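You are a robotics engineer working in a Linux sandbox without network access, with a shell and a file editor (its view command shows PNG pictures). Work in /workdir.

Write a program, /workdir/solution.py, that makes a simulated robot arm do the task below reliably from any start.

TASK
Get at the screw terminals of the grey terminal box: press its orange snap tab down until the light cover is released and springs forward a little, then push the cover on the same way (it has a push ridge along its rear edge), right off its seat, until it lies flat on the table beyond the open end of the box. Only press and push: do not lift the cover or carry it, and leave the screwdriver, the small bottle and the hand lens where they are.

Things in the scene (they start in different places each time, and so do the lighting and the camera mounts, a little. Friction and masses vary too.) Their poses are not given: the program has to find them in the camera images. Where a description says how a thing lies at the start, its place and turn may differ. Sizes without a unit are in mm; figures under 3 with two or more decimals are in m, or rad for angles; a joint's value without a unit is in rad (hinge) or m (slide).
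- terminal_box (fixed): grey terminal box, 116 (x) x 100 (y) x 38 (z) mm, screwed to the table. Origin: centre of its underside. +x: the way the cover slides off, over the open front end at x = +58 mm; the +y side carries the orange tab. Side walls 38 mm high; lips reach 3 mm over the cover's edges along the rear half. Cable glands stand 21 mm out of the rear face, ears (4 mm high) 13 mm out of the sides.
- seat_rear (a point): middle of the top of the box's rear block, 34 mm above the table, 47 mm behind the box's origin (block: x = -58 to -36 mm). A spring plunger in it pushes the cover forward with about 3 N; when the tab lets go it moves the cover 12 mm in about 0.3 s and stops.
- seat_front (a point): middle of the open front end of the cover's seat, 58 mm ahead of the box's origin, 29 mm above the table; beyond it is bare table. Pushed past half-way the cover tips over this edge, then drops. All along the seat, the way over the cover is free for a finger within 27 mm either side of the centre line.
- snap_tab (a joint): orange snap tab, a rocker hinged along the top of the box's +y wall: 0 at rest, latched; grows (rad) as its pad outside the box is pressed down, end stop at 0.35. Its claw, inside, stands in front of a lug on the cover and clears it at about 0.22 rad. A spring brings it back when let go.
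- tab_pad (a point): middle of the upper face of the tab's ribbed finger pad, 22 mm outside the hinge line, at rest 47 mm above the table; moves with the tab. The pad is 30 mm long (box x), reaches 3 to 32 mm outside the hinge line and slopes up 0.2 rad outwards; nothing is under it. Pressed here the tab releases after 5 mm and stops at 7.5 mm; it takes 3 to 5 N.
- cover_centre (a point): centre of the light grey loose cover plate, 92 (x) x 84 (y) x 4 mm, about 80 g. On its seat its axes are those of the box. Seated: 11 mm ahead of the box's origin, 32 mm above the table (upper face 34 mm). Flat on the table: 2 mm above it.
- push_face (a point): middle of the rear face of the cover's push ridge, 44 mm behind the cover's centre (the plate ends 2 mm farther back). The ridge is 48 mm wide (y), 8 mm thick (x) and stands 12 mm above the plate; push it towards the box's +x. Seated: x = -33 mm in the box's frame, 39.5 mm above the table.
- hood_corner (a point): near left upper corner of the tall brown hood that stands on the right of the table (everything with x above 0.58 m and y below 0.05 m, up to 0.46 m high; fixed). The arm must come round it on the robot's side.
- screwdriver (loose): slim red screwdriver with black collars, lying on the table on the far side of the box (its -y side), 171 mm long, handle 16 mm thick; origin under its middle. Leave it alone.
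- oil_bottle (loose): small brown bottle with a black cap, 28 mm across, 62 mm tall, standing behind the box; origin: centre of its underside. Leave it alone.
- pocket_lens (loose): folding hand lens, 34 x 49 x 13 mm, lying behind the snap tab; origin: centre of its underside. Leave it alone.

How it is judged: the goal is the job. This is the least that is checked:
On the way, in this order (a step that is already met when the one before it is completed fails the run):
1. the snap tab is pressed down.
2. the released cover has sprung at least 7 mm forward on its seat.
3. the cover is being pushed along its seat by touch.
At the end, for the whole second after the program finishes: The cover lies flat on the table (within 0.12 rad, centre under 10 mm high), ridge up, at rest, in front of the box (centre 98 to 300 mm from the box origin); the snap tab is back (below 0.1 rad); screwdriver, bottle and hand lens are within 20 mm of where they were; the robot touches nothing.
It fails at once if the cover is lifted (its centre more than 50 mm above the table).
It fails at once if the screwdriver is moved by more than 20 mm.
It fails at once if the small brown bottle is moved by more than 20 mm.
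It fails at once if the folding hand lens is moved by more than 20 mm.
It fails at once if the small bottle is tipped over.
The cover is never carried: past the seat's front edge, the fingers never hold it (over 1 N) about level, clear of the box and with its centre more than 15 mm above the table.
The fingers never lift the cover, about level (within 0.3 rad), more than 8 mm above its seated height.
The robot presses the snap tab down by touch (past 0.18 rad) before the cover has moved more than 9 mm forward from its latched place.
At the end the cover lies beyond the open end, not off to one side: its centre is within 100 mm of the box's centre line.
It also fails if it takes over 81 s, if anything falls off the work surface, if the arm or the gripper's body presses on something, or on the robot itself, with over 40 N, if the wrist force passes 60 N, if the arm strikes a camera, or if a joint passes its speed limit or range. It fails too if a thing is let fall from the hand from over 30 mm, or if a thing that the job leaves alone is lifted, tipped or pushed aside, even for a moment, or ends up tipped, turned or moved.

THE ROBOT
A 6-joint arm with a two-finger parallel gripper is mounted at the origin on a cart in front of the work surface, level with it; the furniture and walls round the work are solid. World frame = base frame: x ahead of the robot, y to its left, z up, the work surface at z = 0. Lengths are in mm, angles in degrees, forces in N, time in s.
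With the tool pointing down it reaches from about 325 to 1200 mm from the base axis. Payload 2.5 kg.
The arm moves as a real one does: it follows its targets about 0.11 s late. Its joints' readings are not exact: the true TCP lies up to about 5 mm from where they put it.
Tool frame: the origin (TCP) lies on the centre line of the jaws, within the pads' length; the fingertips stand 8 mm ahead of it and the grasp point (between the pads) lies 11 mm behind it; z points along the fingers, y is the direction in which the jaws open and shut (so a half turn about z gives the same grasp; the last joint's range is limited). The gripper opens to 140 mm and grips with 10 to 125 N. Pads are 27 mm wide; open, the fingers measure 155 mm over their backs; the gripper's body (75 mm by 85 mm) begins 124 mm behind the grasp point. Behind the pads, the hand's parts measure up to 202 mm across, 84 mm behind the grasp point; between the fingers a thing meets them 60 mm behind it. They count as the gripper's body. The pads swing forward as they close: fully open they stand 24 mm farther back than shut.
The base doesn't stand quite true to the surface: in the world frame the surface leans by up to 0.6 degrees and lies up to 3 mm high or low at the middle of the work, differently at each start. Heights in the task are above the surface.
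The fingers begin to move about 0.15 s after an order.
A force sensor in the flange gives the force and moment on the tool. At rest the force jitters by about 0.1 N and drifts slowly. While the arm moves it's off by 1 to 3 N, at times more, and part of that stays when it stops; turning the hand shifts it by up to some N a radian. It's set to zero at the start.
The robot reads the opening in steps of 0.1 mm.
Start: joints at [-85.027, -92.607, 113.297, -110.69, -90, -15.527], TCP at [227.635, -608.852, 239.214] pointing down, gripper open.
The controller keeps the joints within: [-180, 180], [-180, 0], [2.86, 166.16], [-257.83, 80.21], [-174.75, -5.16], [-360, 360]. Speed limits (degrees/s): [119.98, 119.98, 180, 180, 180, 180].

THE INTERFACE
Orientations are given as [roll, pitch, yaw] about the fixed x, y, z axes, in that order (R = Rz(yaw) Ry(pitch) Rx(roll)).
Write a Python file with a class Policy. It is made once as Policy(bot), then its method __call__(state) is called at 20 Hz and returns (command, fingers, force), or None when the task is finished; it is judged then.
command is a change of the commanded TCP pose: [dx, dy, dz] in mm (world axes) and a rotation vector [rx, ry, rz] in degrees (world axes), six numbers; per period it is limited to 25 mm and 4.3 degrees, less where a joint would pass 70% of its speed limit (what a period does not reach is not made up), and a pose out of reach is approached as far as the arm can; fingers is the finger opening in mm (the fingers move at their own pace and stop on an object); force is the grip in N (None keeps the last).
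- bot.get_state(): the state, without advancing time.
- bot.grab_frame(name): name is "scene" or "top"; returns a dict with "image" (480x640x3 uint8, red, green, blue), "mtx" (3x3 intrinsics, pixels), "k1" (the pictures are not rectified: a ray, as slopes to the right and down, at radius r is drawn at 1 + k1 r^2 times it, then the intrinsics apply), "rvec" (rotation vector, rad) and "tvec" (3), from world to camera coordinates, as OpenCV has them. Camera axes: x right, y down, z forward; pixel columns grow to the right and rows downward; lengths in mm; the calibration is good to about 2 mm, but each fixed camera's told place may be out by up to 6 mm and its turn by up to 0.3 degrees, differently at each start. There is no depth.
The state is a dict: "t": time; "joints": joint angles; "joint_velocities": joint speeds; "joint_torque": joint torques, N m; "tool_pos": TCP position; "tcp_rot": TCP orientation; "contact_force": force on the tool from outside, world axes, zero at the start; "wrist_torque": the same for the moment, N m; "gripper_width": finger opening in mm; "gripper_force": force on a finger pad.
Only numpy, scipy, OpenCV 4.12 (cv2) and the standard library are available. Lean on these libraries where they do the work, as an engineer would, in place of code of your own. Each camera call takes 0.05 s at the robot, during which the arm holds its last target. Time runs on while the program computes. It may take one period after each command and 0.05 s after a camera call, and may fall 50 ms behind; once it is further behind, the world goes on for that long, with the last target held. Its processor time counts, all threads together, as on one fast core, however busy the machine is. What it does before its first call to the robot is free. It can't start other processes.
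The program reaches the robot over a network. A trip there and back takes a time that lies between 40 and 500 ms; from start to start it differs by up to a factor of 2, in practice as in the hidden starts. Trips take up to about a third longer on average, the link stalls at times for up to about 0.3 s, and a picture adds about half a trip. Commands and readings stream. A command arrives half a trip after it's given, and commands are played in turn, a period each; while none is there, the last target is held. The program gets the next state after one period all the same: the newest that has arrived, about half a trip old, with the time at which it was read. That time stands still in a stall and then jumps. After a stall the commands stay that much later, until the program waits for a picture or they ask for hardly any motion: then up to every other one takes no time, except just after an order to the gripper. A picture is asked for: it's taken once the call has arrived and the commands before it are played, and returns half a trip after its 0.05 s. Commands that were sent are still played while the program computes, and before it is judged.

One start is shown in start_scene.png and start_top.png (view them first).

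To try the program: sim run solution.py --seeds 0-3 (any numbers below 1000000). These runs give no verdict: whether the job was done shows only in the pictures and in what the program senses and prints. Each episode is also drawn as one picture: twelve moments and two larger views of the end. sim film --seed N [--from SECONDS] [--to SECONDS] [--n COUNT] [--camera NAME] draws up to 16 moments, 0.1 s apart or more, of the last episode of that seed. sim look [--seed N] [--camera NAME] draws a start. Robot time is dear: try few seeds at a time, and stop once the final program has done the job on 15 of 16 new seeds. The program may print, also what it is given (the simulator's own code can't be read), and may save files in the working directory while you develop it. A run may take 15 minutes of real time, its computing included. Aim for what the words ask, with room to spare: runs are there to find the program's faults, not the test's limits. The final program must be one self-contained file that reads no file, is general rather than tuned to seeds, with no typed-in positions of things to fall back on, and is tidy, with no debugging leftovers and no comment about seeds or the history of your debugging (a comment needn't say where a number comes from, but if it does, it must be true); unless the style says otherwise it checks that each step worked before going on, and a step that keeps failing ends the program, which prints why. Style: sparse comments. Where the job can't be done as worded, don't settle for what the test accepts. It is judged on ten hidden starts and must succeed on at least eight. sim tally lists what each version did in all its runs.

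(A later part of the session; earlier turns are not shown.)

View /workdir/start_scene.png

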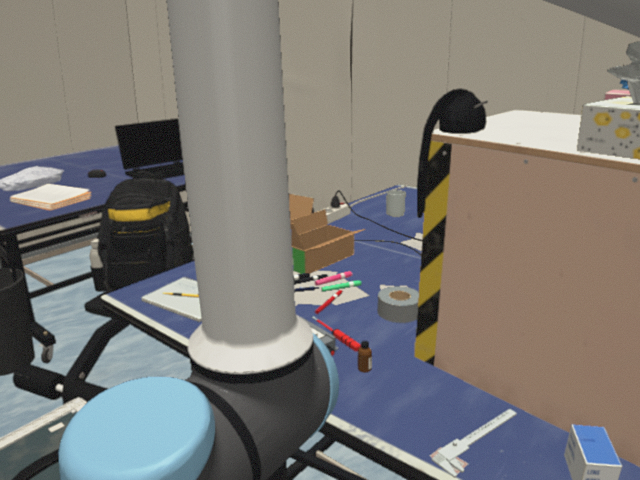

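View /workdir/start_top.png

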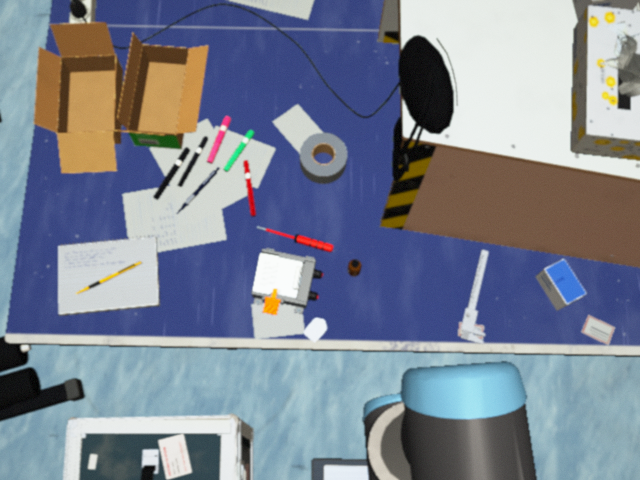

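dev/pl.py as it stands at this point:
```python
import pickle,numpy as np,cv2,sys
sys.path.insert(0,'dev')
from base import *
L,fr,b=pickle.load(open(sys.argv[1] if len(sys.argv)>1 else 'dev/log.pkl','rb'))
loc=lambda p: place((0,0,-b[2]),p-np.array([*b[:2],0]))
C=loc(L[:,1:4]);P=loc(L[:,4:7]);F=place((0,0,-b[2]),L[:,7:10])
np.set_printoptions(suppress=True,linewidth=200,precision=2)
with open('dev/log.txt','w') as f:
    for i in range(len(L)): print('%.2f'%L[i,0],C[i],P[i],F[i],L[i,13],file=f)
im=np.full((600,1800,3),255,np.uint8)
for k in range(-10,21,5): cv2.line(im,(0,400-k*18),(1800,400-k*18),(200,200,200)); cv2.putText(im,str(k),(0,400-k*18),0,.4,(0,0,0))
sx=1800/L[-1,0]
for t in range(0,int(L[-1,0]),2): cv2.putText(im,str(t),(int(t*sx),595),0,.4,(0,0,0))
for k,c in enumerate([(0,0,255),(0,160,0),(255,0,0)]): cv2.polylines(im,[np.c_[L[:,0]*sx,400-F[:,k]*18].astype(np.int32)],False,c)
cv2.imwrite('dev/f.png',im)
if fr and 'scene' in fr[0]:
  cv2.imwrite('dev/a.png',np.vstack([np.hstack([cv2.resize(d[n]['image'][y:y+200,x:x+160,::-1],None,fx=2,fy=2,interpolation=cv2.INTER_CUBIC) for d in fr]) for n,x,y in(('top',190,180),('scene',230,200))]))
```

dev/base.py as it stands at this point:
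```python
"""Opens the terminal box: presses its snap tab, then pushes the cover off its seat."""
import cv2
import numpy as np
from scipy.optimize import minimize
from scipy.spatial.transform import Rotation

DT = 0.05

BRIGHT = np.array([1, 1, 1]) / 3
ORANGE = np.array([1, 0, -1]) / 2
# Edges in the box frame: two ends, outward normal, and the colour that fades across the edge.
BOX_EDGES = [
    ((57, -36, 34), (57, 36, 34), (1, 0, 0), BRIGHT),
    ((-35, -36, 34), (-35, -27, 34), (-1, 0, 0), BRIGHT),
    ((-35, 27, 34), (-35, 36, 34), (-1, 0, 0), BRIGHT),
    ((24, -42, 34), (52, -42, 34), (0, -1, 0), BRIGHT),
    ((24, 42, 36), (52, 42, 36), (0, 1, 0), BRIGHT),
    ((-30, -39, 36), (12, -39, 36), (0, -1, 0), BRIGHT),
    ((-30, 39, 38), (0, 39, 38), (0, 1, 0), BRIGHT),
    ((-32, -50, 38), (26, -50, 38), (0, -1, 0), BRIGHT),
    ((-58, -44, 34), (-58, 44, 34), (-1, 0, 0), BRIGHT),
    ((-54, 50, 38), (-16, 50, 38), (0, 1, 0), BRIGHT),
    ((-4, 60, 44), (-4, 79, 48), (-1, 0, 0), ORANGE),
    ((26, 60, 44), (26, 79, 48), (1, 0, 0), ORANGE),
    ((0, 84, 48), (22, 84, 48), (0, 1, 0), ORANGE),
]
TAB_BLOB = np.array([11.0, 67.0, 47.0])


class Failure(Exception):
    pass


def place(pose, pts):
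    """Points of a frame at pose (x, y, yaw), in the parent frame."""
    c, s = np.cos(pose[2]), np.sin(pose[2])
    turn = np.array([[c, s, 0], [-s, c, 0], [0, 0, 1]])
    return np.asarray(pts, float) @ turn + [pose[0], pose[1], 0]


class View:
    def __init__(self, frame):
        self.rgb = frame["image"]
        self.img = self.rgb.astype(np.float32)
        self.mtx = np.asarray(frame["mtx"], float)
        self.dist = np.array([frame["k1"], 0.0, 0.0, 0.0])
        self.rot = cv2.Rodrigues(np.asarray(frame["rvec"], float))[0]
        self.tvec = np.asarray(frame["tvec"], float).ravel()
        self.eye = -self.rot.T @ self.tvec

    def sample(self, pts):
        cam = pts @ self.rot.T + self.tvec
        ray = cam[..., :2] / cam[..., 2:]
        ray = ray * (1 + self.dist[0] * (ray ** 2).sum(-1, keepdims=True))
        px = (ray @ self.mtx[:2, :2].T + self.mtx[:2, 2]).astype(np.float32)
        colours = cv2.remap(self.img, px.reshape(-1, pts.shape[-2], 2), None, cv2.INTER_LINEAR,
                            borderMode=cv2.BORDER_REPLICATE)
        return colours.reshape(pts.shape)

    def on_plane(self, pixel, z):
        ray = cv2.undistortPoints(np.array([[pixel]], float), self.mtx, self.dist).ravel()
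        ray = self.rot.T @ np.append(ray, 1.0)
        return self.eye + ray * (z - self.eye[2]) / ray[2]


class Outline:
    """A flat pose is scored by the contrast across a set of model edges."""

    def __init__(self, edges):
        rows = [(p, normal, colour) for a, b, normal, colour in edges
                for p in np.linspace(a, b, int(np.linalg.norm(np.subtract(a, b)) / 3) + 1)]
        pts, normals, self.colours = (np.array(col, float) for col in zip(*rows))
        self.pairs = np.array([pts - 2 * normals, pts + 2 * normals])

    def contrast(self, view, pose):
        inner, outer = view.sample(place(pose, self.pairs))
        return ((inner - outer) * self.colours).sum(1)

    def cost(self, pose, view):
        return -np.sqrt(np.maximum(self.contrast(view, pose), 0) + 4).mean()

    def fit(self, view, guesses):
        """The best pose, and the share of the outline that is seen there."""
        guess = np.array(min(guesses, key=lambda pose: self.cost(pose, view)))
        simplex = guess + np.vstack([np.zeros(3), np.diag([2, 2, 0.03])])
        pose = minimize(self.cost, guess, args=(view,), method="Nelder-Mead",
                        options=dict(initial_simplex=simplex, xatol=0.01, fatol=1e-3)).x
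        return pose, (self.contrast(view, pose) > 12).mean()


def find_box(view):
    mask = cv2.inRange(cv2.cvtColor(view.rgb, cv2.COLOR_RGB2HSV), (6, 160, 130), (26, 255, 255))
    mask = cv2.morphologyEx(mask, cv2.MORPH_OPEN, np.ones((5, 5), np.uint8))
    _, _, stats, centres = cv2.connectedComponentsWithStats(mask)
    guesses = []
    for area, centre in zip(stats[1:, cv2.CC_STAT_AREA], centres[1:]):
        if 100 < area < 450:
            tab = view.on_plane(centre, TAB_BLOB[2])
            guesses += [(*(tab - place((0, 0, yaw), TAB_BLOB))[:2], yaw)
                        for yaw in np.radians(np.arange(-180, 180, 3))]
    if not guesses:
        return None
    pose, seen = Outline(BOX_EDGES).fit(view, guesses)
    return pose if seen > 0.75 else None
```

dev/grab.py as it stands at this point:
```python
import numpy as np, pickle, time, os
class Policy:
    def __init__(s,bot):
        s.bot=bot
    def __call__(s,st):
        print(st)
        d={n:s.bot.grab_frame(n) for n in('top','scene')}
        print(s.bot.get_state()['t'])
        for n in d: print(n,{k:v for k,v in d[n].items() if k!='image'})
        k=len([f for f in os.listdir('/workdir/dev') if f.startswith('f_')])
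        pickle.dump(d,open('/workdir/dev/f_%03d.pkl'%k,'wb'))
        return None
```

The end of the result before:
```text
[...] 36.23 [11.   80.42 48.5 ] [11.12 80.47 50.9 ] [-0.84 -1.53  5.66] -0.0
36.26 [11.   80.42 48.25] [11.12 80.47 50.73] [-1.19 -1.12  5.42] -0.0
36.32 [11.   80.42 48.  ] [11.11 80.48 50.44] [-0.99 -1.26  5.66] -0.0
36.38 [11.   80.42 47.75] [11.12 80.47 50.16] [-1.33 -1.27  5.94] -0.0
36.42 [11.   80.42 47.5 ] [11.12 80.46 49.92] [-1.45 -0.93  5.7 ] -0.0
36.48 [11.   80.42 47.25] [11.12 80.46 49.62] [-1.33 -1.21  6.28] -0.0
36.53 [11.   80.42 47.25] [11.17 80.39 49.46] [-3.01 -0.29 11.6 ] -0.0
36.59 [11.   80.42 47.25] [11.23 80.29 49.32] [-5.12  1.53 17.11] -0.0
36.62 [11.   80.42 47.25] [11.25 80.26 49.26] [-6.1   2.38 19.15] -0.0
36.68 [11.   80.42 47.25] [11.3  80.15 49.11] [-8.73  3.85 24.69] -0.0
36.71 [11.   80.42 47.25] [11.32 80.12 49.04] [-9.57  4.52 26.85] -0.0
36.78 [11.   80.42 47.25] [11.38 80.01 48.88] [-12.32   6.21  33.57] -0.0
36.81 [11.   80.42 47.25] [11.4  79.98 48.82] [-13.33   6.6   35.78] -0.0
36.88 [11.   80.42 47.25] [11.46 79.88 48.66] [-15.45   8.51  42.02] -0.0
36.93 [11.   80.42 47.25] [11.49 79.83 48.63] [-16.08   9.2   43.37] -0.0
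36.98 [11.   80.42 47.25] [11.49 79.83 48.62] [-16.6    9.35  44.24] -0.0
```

```bash
cd /workdir; python3 - <<'E'
s=open('dev/base.py').read()
s=s.replace('import cv2\n','from collections import deque\n\nimport cv2\n').replace('from scipy.spatial.transform import Rotation\n','')
s=s.replace('''DT = 0.05
''','''DT = 0.05
GRIP = 40
TIP = np.array([0.0, 0.0, 8.0])         # fingertips to TCP, tool pointing down
LOOKOUT = np.array([430.0, 0.0, 150.0])  # clear of the hood and of the top camera's view of the box

# Places of the shut fingertips in the box frame.
PAD_X = 11.0
PAD_EDGE_Y = 92.0      # against the pad's outer edge
PRESS_Y = 74.0
PAD_STOP_Z = 39.0      # on the pad at its end stop
PUSH_Z = 37.5          # low on the ridge: the plate's rear edge stays under the tips as it tips
PUSH_FROM_X = -54.0
PUSH_TO_X = 90.0
CLEAR_Z = 75.0
SEATED_X = 11.0        # centre of the latched cover
''')
s=s.replace('''TAB_BLOB =''','''# The same in the cover's frame: its ends when on the seat, and its outline on the table.
COVER_ENDS = [
    ((46, -36, 34), (46, 36, 34), (1, 0, 0), BRIGHT),
    ((-46, -36, 34), (-46, -27, 34), (-1, 0, 0), BRIGHT),
    ((-46, 27, 34), (-46, 36, 34), (-1, 0, 0), BRIGHT),
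]
COVER_EDGES = [
    ((46, -38, 4), (46, 38, 4), (1, 0, 0), BRIGHT),
    ((-36, -42, 4), (42, -42, 4), (0, -1, 0), BRIGHT),
    ((-36, 42, 4), (42, 42, 4), (0, 1, 0), BRIGHT),
]
TAB_BLOB =''')
s=s.replace('''class View:''','''def locate(pose, point):
    """The inverse of place."""
    return place((0, 0, -pose[2]), np.asarray(point, float) - [pose[0], pose[1], 0])


class View:''')
s+='''

def cover_slide(view, box):
    """How far the cover has moved along its seat, or None if it is not seen there."""
    ends = Outline(COVER_ENDS)
    poses = {s: (*place(box, (SEATED_X + s, 0, 0))[:2], box[2]) for s in np.arange(-3, 45, 0.5)}
    slide = min(poses, key=lambda s: ends.cost(poses[s], view))
    return slide if (ends.contrast(view, poses[slide]) > 12).mean() > 0.6 else None


def cover_on_table(view, box):
    """Centre of the cover in the box frame, or None if it is not seen in front of the box."""
    guesses = [(*place(box, (x, y, 0))[:2], box[2] + turn)
               for x in range(90, 160, 4) for y in range(-20, 21, 4)
               for turn in np.radians(np.arange(-16, 17, 4))]
    pose, seen = Outline(COVER_EDGES).fit(view, guesses)
    return locate(box, (*pose[:2], 0)) if seen > 0.6 else None


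class Policy:
    def __init__(self, bot):
        self.bot = bot
        self.state = bot.get_state()
        self.target = np.array(self.state["tool_pos"], float)
        self.yaw = float(self.state["tcp_rot"][2])
        self.forces = deque(maxlen=6)
        self.box = None
        self.offset = np.zeros(3)  # arm's readings less camera's, in the box frame; found by touch
        self.steps = self.job()

    def __call__(self, state):
        self.state = state
        self.forces.append(np.array(state["contact_force"], float))
        try:
            command = next(self.steps, None)
        except Failure as why:
            print("Stopped:", why)
            return None
        return None if command is None else (command, 0.0, GRIP)

    def at(self, x, y, z):
        return place(self.box, np.array([x, y, z]) + self.offset) + TIP

    def tips(self):
        return locate(self.box, self.state["tool_pos"] - TIP) - self.offset

    def step(self, target, yaw=None):
        yaw = self.yaw if yaw is None else yaw
        command = [*(target - self.target), 0.0, 0.0, yaw - self.yaw]
        self.target, self.yaw = target, yaw
        return command

    def move(self, goal, speed, yaw=None):
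        start, yaw0 = self.target, self.yaw
        turn = 0.0 if yaw is None else yaw - yaw0
        seconds = 1.5 * max(np.linalg.norm(goal - start) / speed, abs(turn) / 75, 0.2)
        for u in np.linspace(0, 1, int(seconds / DT) + 2)[1:]:
            u = u * u * (3 - 2 * u)
            yield self.step(start + u * (goal - start), yaw0 + u * turn)

    def settle(self, dwell=0.0):
        for _ in range(60):
            if np.linalg.norm(self.target - self.state["tool_pos"]) < 0.5:
                break
            yield self.step(self.target)
        else:
            raise Failure("the arm does not reach its target")
        for _ in range(round(dwell / DT)):
            yield self.step(self.target)

    def feel(self, direction, reach, force, lead):
        """Creeps until the force is met, and returns where the tips are then (None if never).

        The target is never more than lead ahead of the last reading, which bounds the
        force however late the readings come.
        """
        yield from self.settle(0.3)
        way = place((0, 0, self.box[2]), direction)
        start, zero = self.target, np.mean(self.forces, axis=0)
        while (self.target - start) @ way < reach:
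            if (zero - self.forces[-1]) @ way > force:
                touch = self.tips()
                yield self.step(self.state["tool_pos"] - 0.5 * way)
                return touch
            room = lead - (self.target - self.state["tool_pos"]) @ way
            if room < 0 and np.abs(self.forces[-1] - zero).max() > 2 * force:
                break
            yield self.step(self.target + way * np.clip(room, 0.01, lead / 6))
        return None

    def look(self, find):
        for _ in range(3):
            found = find(View(self.bot.grab_frame("top")))
            if found is not None:
                return found
        return None

    def withdraw(self):
        yield from self.move(np.append(self.target[:2], 110.0), 200)
        yield from self.move(LOOKOUT, 400)
        yield from self.settle()

    def press_tab(self, force):
        """Feels for the pad's outer edge, then presses the pad to its end stop."""
        self.offset[:] = 0
        yield from self.move(self.at(PAD_X, PAD_EDGE_Y + 21, 100), 400)
        yield from self.move(self.at(PAD_X, PAD_EDGE_Y + 21, 34), 120)
        edge = yield from self.feel((0, -1, 0), reach=42, force=4.5, lead=2.0)
        if edge is None:
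            return False
        self.offset[1] = edge[1] - PAD_EDGE_Y
        yield from self.move(self.at(PAD_X, PAD_EDGE_Y + 5, 34), 60)
        yield from self.move(self.at(PAD_X, PAD_EDGE_Y + 5, 58), 100)
        yield from self.move(self.at(PAD_X, PRESS_Y, 58), 100)
        stop = yield from self.feel((0, 0, -1), reach=30, force=force, lead=1.0)
        if stop is None:
            return False
        self.offset[2] = stop[2] - PAD_STOP_Z
        yield from self.move(self.at(PAD_X, PRESS_Y, 52), 25)
        return True

    def push_cover(self):
        yield from self.move(self.at(PUSH_FROM_X, 0, 100), 400)
        yield from self.move(self.at(PUSH_FROM_X, 0, PUSH_Z + 5), 120)
        blocked = yield from self.feel((0, 0, -1), reach=5, force=5, lead=1.2)
        if blocked is not None:
            self.offset[2] += blocked[2] + 3 - PUSH_Z
        yield from self.move(self.at(PUSH_FROM_X, 0, PUSH_Z), 20)
        yield from self.settle()
        zero = np.mean(self.forces, axis=0)
        x = PUSH_FROM_X
        while x < PUSH_TO_X:
            if np.linalg.norm(self.forces[-1] - zero) > 20:
                yield from self.move(self.at(self.tips()[0] - 5, 0, PUSH_Z), 150)
                return
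            x += DT * np.interp(x, [-10, 30], [25, 90])
            yield self.step(self.at(x, 0, PUSH_Z))

    def job(self):
        self.box = self.look(find_box)
        if self.box is None:
            raise Failure("the terminal box is not seen")
        # The jaws' axis goes across the box; either half turn will do.
        yield from self.move(LOOKOUT, 450, yaw=(np.degrees(self.box[2]) + 30) % 180 - 30)

        for force in (11, 16):
            pressed = yield from self.press_tab(force)
            yield from self.withdraw()
            slide = self.look(lambda view: cover_slide(view, self.box))
            if pressed and slide is not None and slide >= 7:
                break
        else:
            raise Failure("pressing the tab does not release the cover")
        print(f"Cover released, {slide:.1f} mm forward")

        for _ in range(2):
            yield from self.push_cover()
            yield from self.withdraw()
            centre = self.look(lambda view: cover_on_table(view, self.box))
            if centre is not None and centre[0] > 100:
                print(f"Cover on the table, {centre[0]:.1f} mm ahead, {centre[1]:.1f} mm aside")
                return
        raise Failure("the cover does not come to lie in front of the box")
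'''
open('solution.py','w').write(s)
E
cat > dev/wrap.txt <<'E'

import pickle,os
_P=Policy
class _Bot:
    def __init__(s,b): s.b=b; s.fr=[]
    def get_state(s): return s.b.get_state()
    def grab_frame(s,n):
        f=s.b.grab_frame(n); s.fr.append({n:f}); return f
class Policy(_P):
    def __init__(s,bot):
        super().__init__(_Bot(bot)); s.log=[]
    def __call__(s,st):
        r=super().__call__(st)
        s.log.append([st['t'],*s.target,*st['tool_pos'],*st['contact_force'],*st['wrist_torque'],st['gripper_width']])
        if r is None:
            k=len([f for f in os.listdir('/workdir/dev') if f.startswith('l_')])
            print('log',k,'box',s.box.round(2),'offset',s.offset.round(1))
            pickle.dump((np.array(s.log),s.bot.fr,s.box),open('/workdir/dev/l_%03d.pkl'%k,'wb'))
        return r
E
cat solution.py dev/wrap.txt > dev/w.py; sim run dev/w.py --seeds 0; python3 dev/pl.py dev/l_000.pkl
```

```text
seed 0: ran (30.49 s)
  peaks (forces smoothed over 0.04 s; joint_speed as a share of its limit): {'wrist_N': 20.95, 'joint_speed': 0.43}
  printed:
    Cover released, 11.0 mm forward
    Cover on the table, 107.2 mm ahead, -2.0 mm aside
    log 0 box [553.58 230.74   1.  ] offset [0.  6.3 2.5]
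seed 0 drawn, picture: /workdir/pics/film_14_0.png
1 run
```

View /workdir/pics/film_14_0.png

```bash
cd /workdir; sim tally; awk '($1>23.5&&$1<28.3)' dev/log.txt; sim film --seed 0 --from 25.6 --to 27.4 --n 16; sim film --seed 0 --camera foo
```

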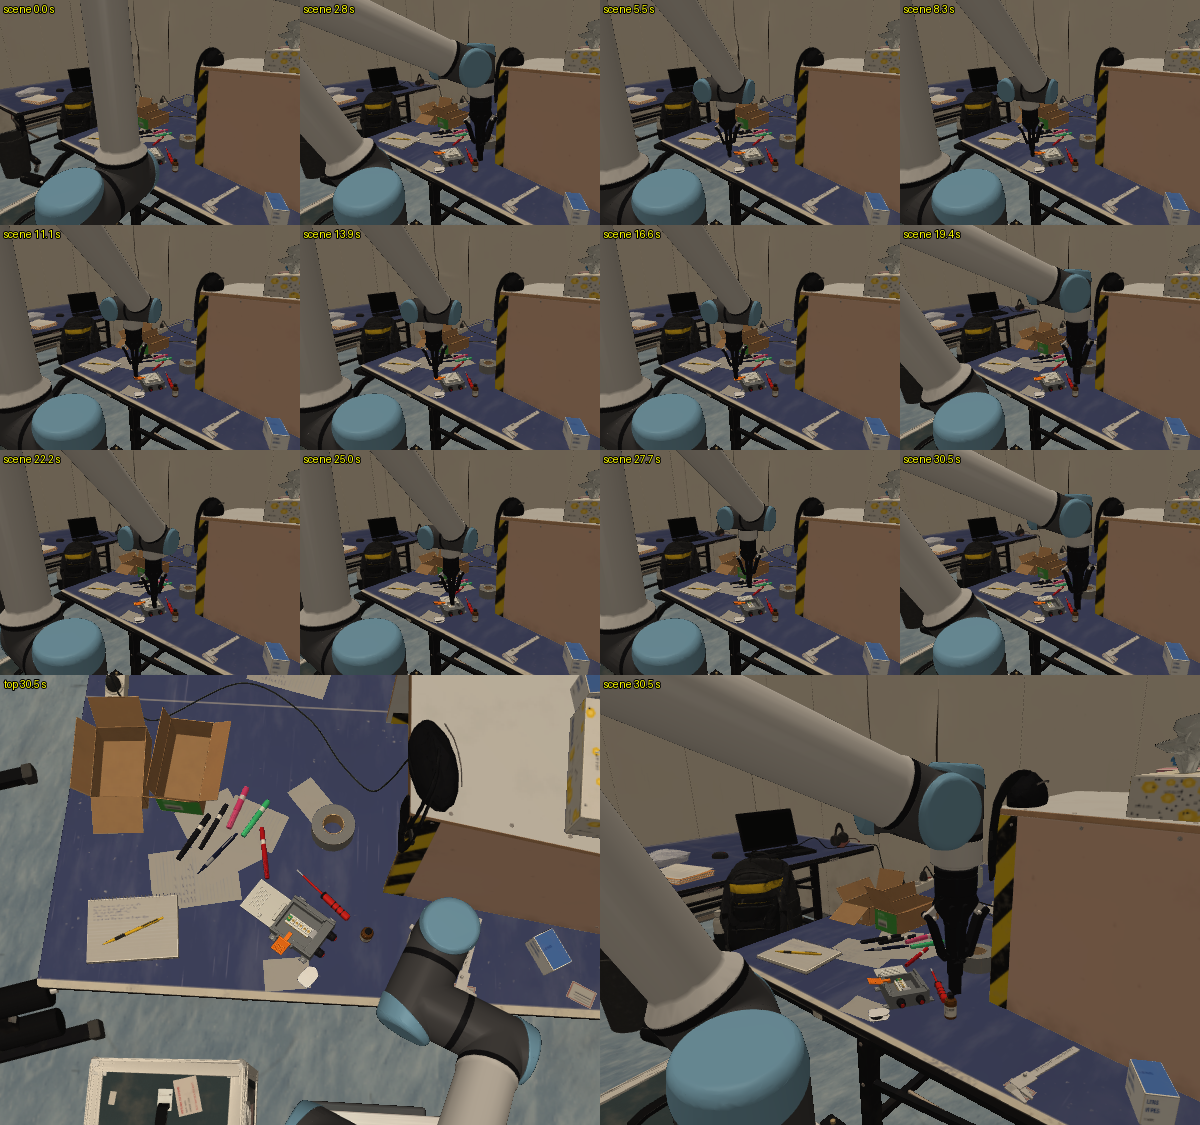

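```text
version 1, dev/grab.py: 12 runs, on seeds 0-11; peak wrist force 0 N, highest fall 0 mm, largest shift of a thing to be left alone 1 mm
version 2, dev/e1.py: 1 runs, on seeds 0; peak wrist force 49 N, highest fall 0 mm, largest shift of a thing to be left alone 0 mm
version 3, dev/w.py: 1 runs, on seeds 0; peak wrist force 21 N, highest fall 6 mm, largest shift of a thing to be left alone 0 mm
The program as it stands hasn't run.
23.54 [-44.     6.33  47.98] [-51.44   6.33  47.98] [-8.6   0.82  0.15] -0.0
23.57 [-42.75   6.33  47.98] [-50.65   6.33  47.98] [-8.96  0.48 -0.1 ] -0.0
23.61 [-41.5    6.33  47.98] [-49.84   6.33  47.98] [-9.14  0.59 -0.47] -0.0
23.68 [-40.25   6.33  47.98] [-47.97   6.31  47.99] [-9.5   1.65  0.38] -0.0
23.73 [-39.     6.33  47.98] [-46.74   6.32  47.99] [-9.31  0.83 -0.05] -0.0
23.79 [-37.75   6.33  47.98] [-45.39   6.32  47.99] [-8.79  0.88  0.01] -0.0
23.81 [-36.5    6.33  47.98] [-44.99   6.33  47.98] [-8.82  0.82 -0.16] -0.0
23.88 [-35.25   6.33  47.98] [-43.38   6.33  47.98] [-9.04  0.88  0.42] -0.0
23.91 [-34.     6.33  47.98] [-42.55   6.33  47.98] [-8.95  0.68 -0.29] -0.0
23.98 [-32.75   6.33  47.98] [-40.7    6.32  47.98] [-10.29   0.28  -0.12] 0.0
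24.05 [-31.5    6.33  47.98] [-39.04   6.32  47.98] [-8.89  0.96 -0.74] 0.0
24.06 [-30.25   6.33  47.98] [-38.83   6.33  47.98] [-9.05  0.88 -0.79] 0.0
24.06 [-29.     6.33  47.98] [-38.83   6.33  47.98] [-9.05  0.88 -0.79] 0.0
24.06 [-27.75   6.33  47.98] [-38.83   6.33  47.98] [-9.05  0.88 -0.79] 0.0
24.06 [-26.5    6.33  47.98] [-38.83   6.33  47.98] [-9.05  0.88 -0.79] 0.0
24.06 [-25.25   6.33  47.98] [-38.83   6.33  47.98] [-9.05  0.88 -0.79] 0.0
24.34 [-24.     6.33  47.98] [-33.01   6.29  48.  ] [-9.42  0.4   0.27] 0.0
24.39 [-22.75   6.33  47.98] [-32.85   6.32  47.99] [-9.25  0.6   0.25] 0.0
24.43 [-21.5    6.33  47.98] [-32.64   6.34  47.97] [-9.75  0.39  0.38] 0.0
24.48 [-20.25   6.33  47.98] [-32.11   6.35  47.97] [-9.74  1.08  0.16] 0.0
24.50 [-19.     6.33  47.98] [-31.66   6.34  47.97] [-9.7   1.   -0.04] 0.0
24.58 [-17.75   6.33  47.98] [-29.81   6.32  47.98] [-8.82  0.89  0.48] 0.0
24.62 [-16.5    6.33  47.98] [-29.     6.32  47.99] [-8.59  1.06  0.2 ] 0.0
24.69 [-15.25   6.33  47.98] [-27.15   6.31  47.99] [-9.07  1.57  0.16] 0.0
24.73 [-14.     6.33  47.98] [-26.11   6.32  47.99] [-9.65  1.65  0.21] 0.0
24.77 [-12.75   6.33  47.98] [-25.28   6.32  47.98] [-9.45  1.43 -0.16] 0.0
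24.83 [-11.5    6.33  47.98] [-23.61   6.32  47.99] [-8.97  1.14 -0.09] 0.0
24.88 [-10.25   6.33  47.98] [-22.36   6.31  47.99] [-9.07  1.21  0.14] 0.0
24.93 [-9.    6.33 47.98] [-21.11   6.31  48.  ] [-8.85  1.22 -0.13] 0.0
24.98 [-7.67  6.33 47.98] [-19.86   6.32  47.99] [-9.33  0.72  0.09] 0.0
25.03 [-6.23  6.33 47.98] [-18.61   6.32  47.98] [-9.    0.64 -0.38] 0.0
25.07 [-4.67  6.33 47.98] [-17.57   6.32  47.99] [-9.08  0.8  -0.18] 0.0
25.13 [-2.99  6.33 47.98] [-16.11   6.31  47.99] [-9.01  0.79 -0.22] 0.0
25.19 [-1.17  6.33 47.98] [-14.65   6.32  47.99] [-9.13  0.91 -0.31] 0.0
25.23 [ 0.8   6.33 47.98] [-13.61   6.32  47.98] [-9.55  0.46 -0.01] 0.0
25.28 [ 2.92  6.33 47.98] [-12.36   6.32  47.98] [-9.49  0.74  0.29] 0.0
25.33 [ 5.22  6.33 47.98] [-11.11   6.32  47.99] [-9.19  1.29 -0.12] 0.0
25.39 [ 7.71  6.33 47.98] [-9.64  6.32 47.98] [-9.13  0.6   0.06] 0.0
25.44 [10.4   6.33 47.98] [-8.32  6.32 47.99] [-8.99  0.94 -0.06] 0.0
25.46 [13.31  6.33 47.98] [-7.87  6.32 47.98] [-9.24  1.27 -0.19] 0.0
25.54 [16.45  6.33 47.98] [-5.41  6.32 47.98] [-9.33  0.89  0.21] 0.0
25.58 [19.85  6.33 47.98] [-4.06  6.32 47.99] [-8.96  0.2  -0.38] 0.0
25.62 [23.53  6.33 47.98] [-2.63  6.32 47.98] [-9.55  0.85  0.28] 0.0
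25.69 [27.5   6.33 47.98] [-0.13  6.32 47.98] [-9.55  1.3   0.51] 0.0
25.72 [31.8   6.33 47.98] [ 0.88  6.32 47.99] [-9.28  1.71  0.45] 0.0
25.78 [36.3   6.33 47.98] [ 3.76  6.33 47.98] [-8.91  1.1   0.4 ] 0.0
25.78 [40.8   6.33 47.98] [ 3.76  6.33 47.98] [-8.91  1.1   0.4 ] 0.0
25.78 [45.3   6.33 47.98] [ 3.76  6.33 47.98] [-8.91  1.1   0.4 ] 0.0
25.78 [49.8   6.33 47.98] [ 3.76  6.33 47.98] [-8.91  1.1   0.4 ] 0.0
25.99 [54.3   6.33 47.98] [14.99  6.31 48.  ] [-9.49  1.32  0.74] 0.0
26.02 [58.8   6.33 47.98] [17.15  6.3  48.01] [-9.14  1.22  0.49] 0.0
26.07 [63.3   6.33 47.98] [20.02  6.29 48.02] [-9.5   0.9   1.01] 0.0
26.12 [67.8   6.33 47.98] [24.36  6.28 48.03] [-9.13  0.32  0.77] 0.0
26.18 [72.3   6.33 47.98] [28.4   6.27 48.05] [-8.93  1.04  0.37] 0.0
26.24 [76.8   6.33 47.98] [34.11  6.28 48.03] [-9.48  1.35  0.27] 0.0
26.30 [81.3   6.33 47.98] [39.27  6.3  48.01] [-8.8   0.84 -0.84] 0.0
26.34 [85.8   6.33 47.98] [43.    6.29 48.01] [-9.3   0.6  -0.32] 0.0
26.39 [90.3   6.33 47.98] [47.49  6.29 48.01] [-9.47  0.32  0.26] 0.0
26.41 [90.3   6.33 49.71] [48.99  6.3  48.  ] [-9.31  0.67 -0.13] 0.0
26.48 [90.3   6.33 54.43] [54.98  6.29 48.  ] [-9.4   0.9  -0.12] 0.0
26.53 [90.3   6.33 61.37] [60.24  6.29 48.  ] [-8.57  0.91 -0.48] 0.0
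26.60 [90.3   6.33 69.81] [66.24  6.3  48.  ] [-9.35  1.26  0.05] 0.0
26.63 [90.3   6.33 78.99] [69.24  6.29 48.01] [-8.7   1.41 -0.25] 0.0
26.68 [90.3   6.33 88.17] [73.73  6.29 47.99] [-8.8   1.44  0.03] 0.0
26.71 [90.3   6.33 96.6 ] [75.99  6.29 48.  ] [-8.93  1.04 -0.35] 0.0
26.79 [ 90.3    6.33 103.55] [83.48  6.3  48.  ] [-8.96  1.4  -0.41] 0.0
26.83 [ 90.3    6.33 108.26] [86.65  6.3  48.21] [-8.16  1.35 -0.76] 0.0
26.88 [ 90.3    6.33 110.  ] [88.7   6.39 49.37] [-8.57  1.41 -1.53] 0.0
26.92 [ 88.89   6.22 110.16] [89.31  6.48 51.16] [-8.29  1.08 -2.14] 0.0
26.92 [ 84.8    5.91 110.63] [89.31  6.48 51.16] [-8.29  1.08 -2.14] 0.0
26.92 [ 78.25   5.41 111.37] [89.31  6.48 51.16] [-8.29  1.08 -2.14] 0.0
26.92 [ 69.45   4.74 112.37] [89.31  6.48 51.16] [-8.29  1.08 -2.14] 0.0
27.13 [ 58.62   3.91 113.61] [90.25  6.35 81.89] [-8.71  0.72  0.03] 0.0
27.19 [ 45.97   2.95 115.05] [90.4   6.23 91.86] [-9.27  1.65  1.07] 0.0
27.23 [ 31.71   1.86 116.67] [90.47  6.16 96.96] [-8.73  0.95  0.67] 0.0
27.30 [ 16.06   0.67 118.45] [ 90.61   6.02 105.54] [-8.53  0.42  0.22] 0.0
27.34 [ -0.77  -0.62 120.37] [ 90.35   5.91 108.13] [-7.68  1.14  0.87] 0.0
27.39 [-18.56  -1.97 122.4 ] [ 88.98   5.89 109.67] [-7.3   1.2  -0.13] 0.0
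27.44 [-37.1   -3.39 124.51] [ 85.68   5.75 110.47] [-7.34  1.14  0.13] 0.0
27.49 [-56.17  -4.84 126.68] [ 80.16   5.45 111.12] [-6.48  1.21  0.26] 0.0
27.54 [-75.57  -6.32 128.89] [ 72.53   4.85 112.05] [-6.81  0.68 -0.32] 0.0
27.59 [-95.08  -7.81 131.11] [ 62.81   4.07 113.18] [-6.62  1.72  0.08] 0.0
27.64 [-114.47   -9.29  133.32] [ 51.18   3.14 114.53] [-7.4   1.42  0.27] 0.0
27.68 [-133.55  -10.75  135.49] [ 40.17   2.25 115.82] [-8.11  1.25 -1.53] 0.0
27.71 [-152.09  -12.16  137.6 ] [ 33.04   1.68 116.64] [-7.58  1.51  0.24] 0.0
27.78 [-169.88  -13.52  139.63] [  9.63  -0.22 119.38] [-7.07  1.82  0.62] 0.0
27.82 [-186.71  -14.8   141.55] [ -4.49  -1.36 121.04] [-7.5   1.02 -0.12] 0.0
27.89 [-202.36  -16.    143.33] [-28.39  -3.26 123.81] [-8.24  0.17 -0.29] 0.0
27.92 [-216.62  -17.09  144.95] [-37.68  -3.99 124.88] [-8.64 -0.09 -0.68] 0.0
27.99 [-229.27  -18.05  146.39] [-66.21  -6.24 128.18] [-8.02  0.93 -0.04] 0.0
28.04 [-240.1   -18.88  147.63] [-85.55  -7.74 130.39] [-8.24  0.09  0.99] 0.0
28.08 [-248.9   -19.55  148.63] [-101.66   -8.97  132.23] [-8.3  -0.11  0.32] 0.0
28.14 [-255.45  -20.05  149.37] [-123.99  -10.69  134.77] [-7.5   0.41 -1.38] 0.0
28.19 [-259.53  -20.36  149.84] [-142.65  -12.09  136.88] [-9.26  0.81  0.11] 0.0
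28.24 [-260.94  -20.47  150.  ] [-160.66  -13.44  138.91] [-9.4   1.44 -1.14] 0.0
28.27 [-260.94  -20.47  150.  ] [-169.37  -14.09  139.89] [-9.77  2.04 -0.72] 0.0
picture: /workdir/pics/part_0_0.png
refused: cameras: scene, top
```

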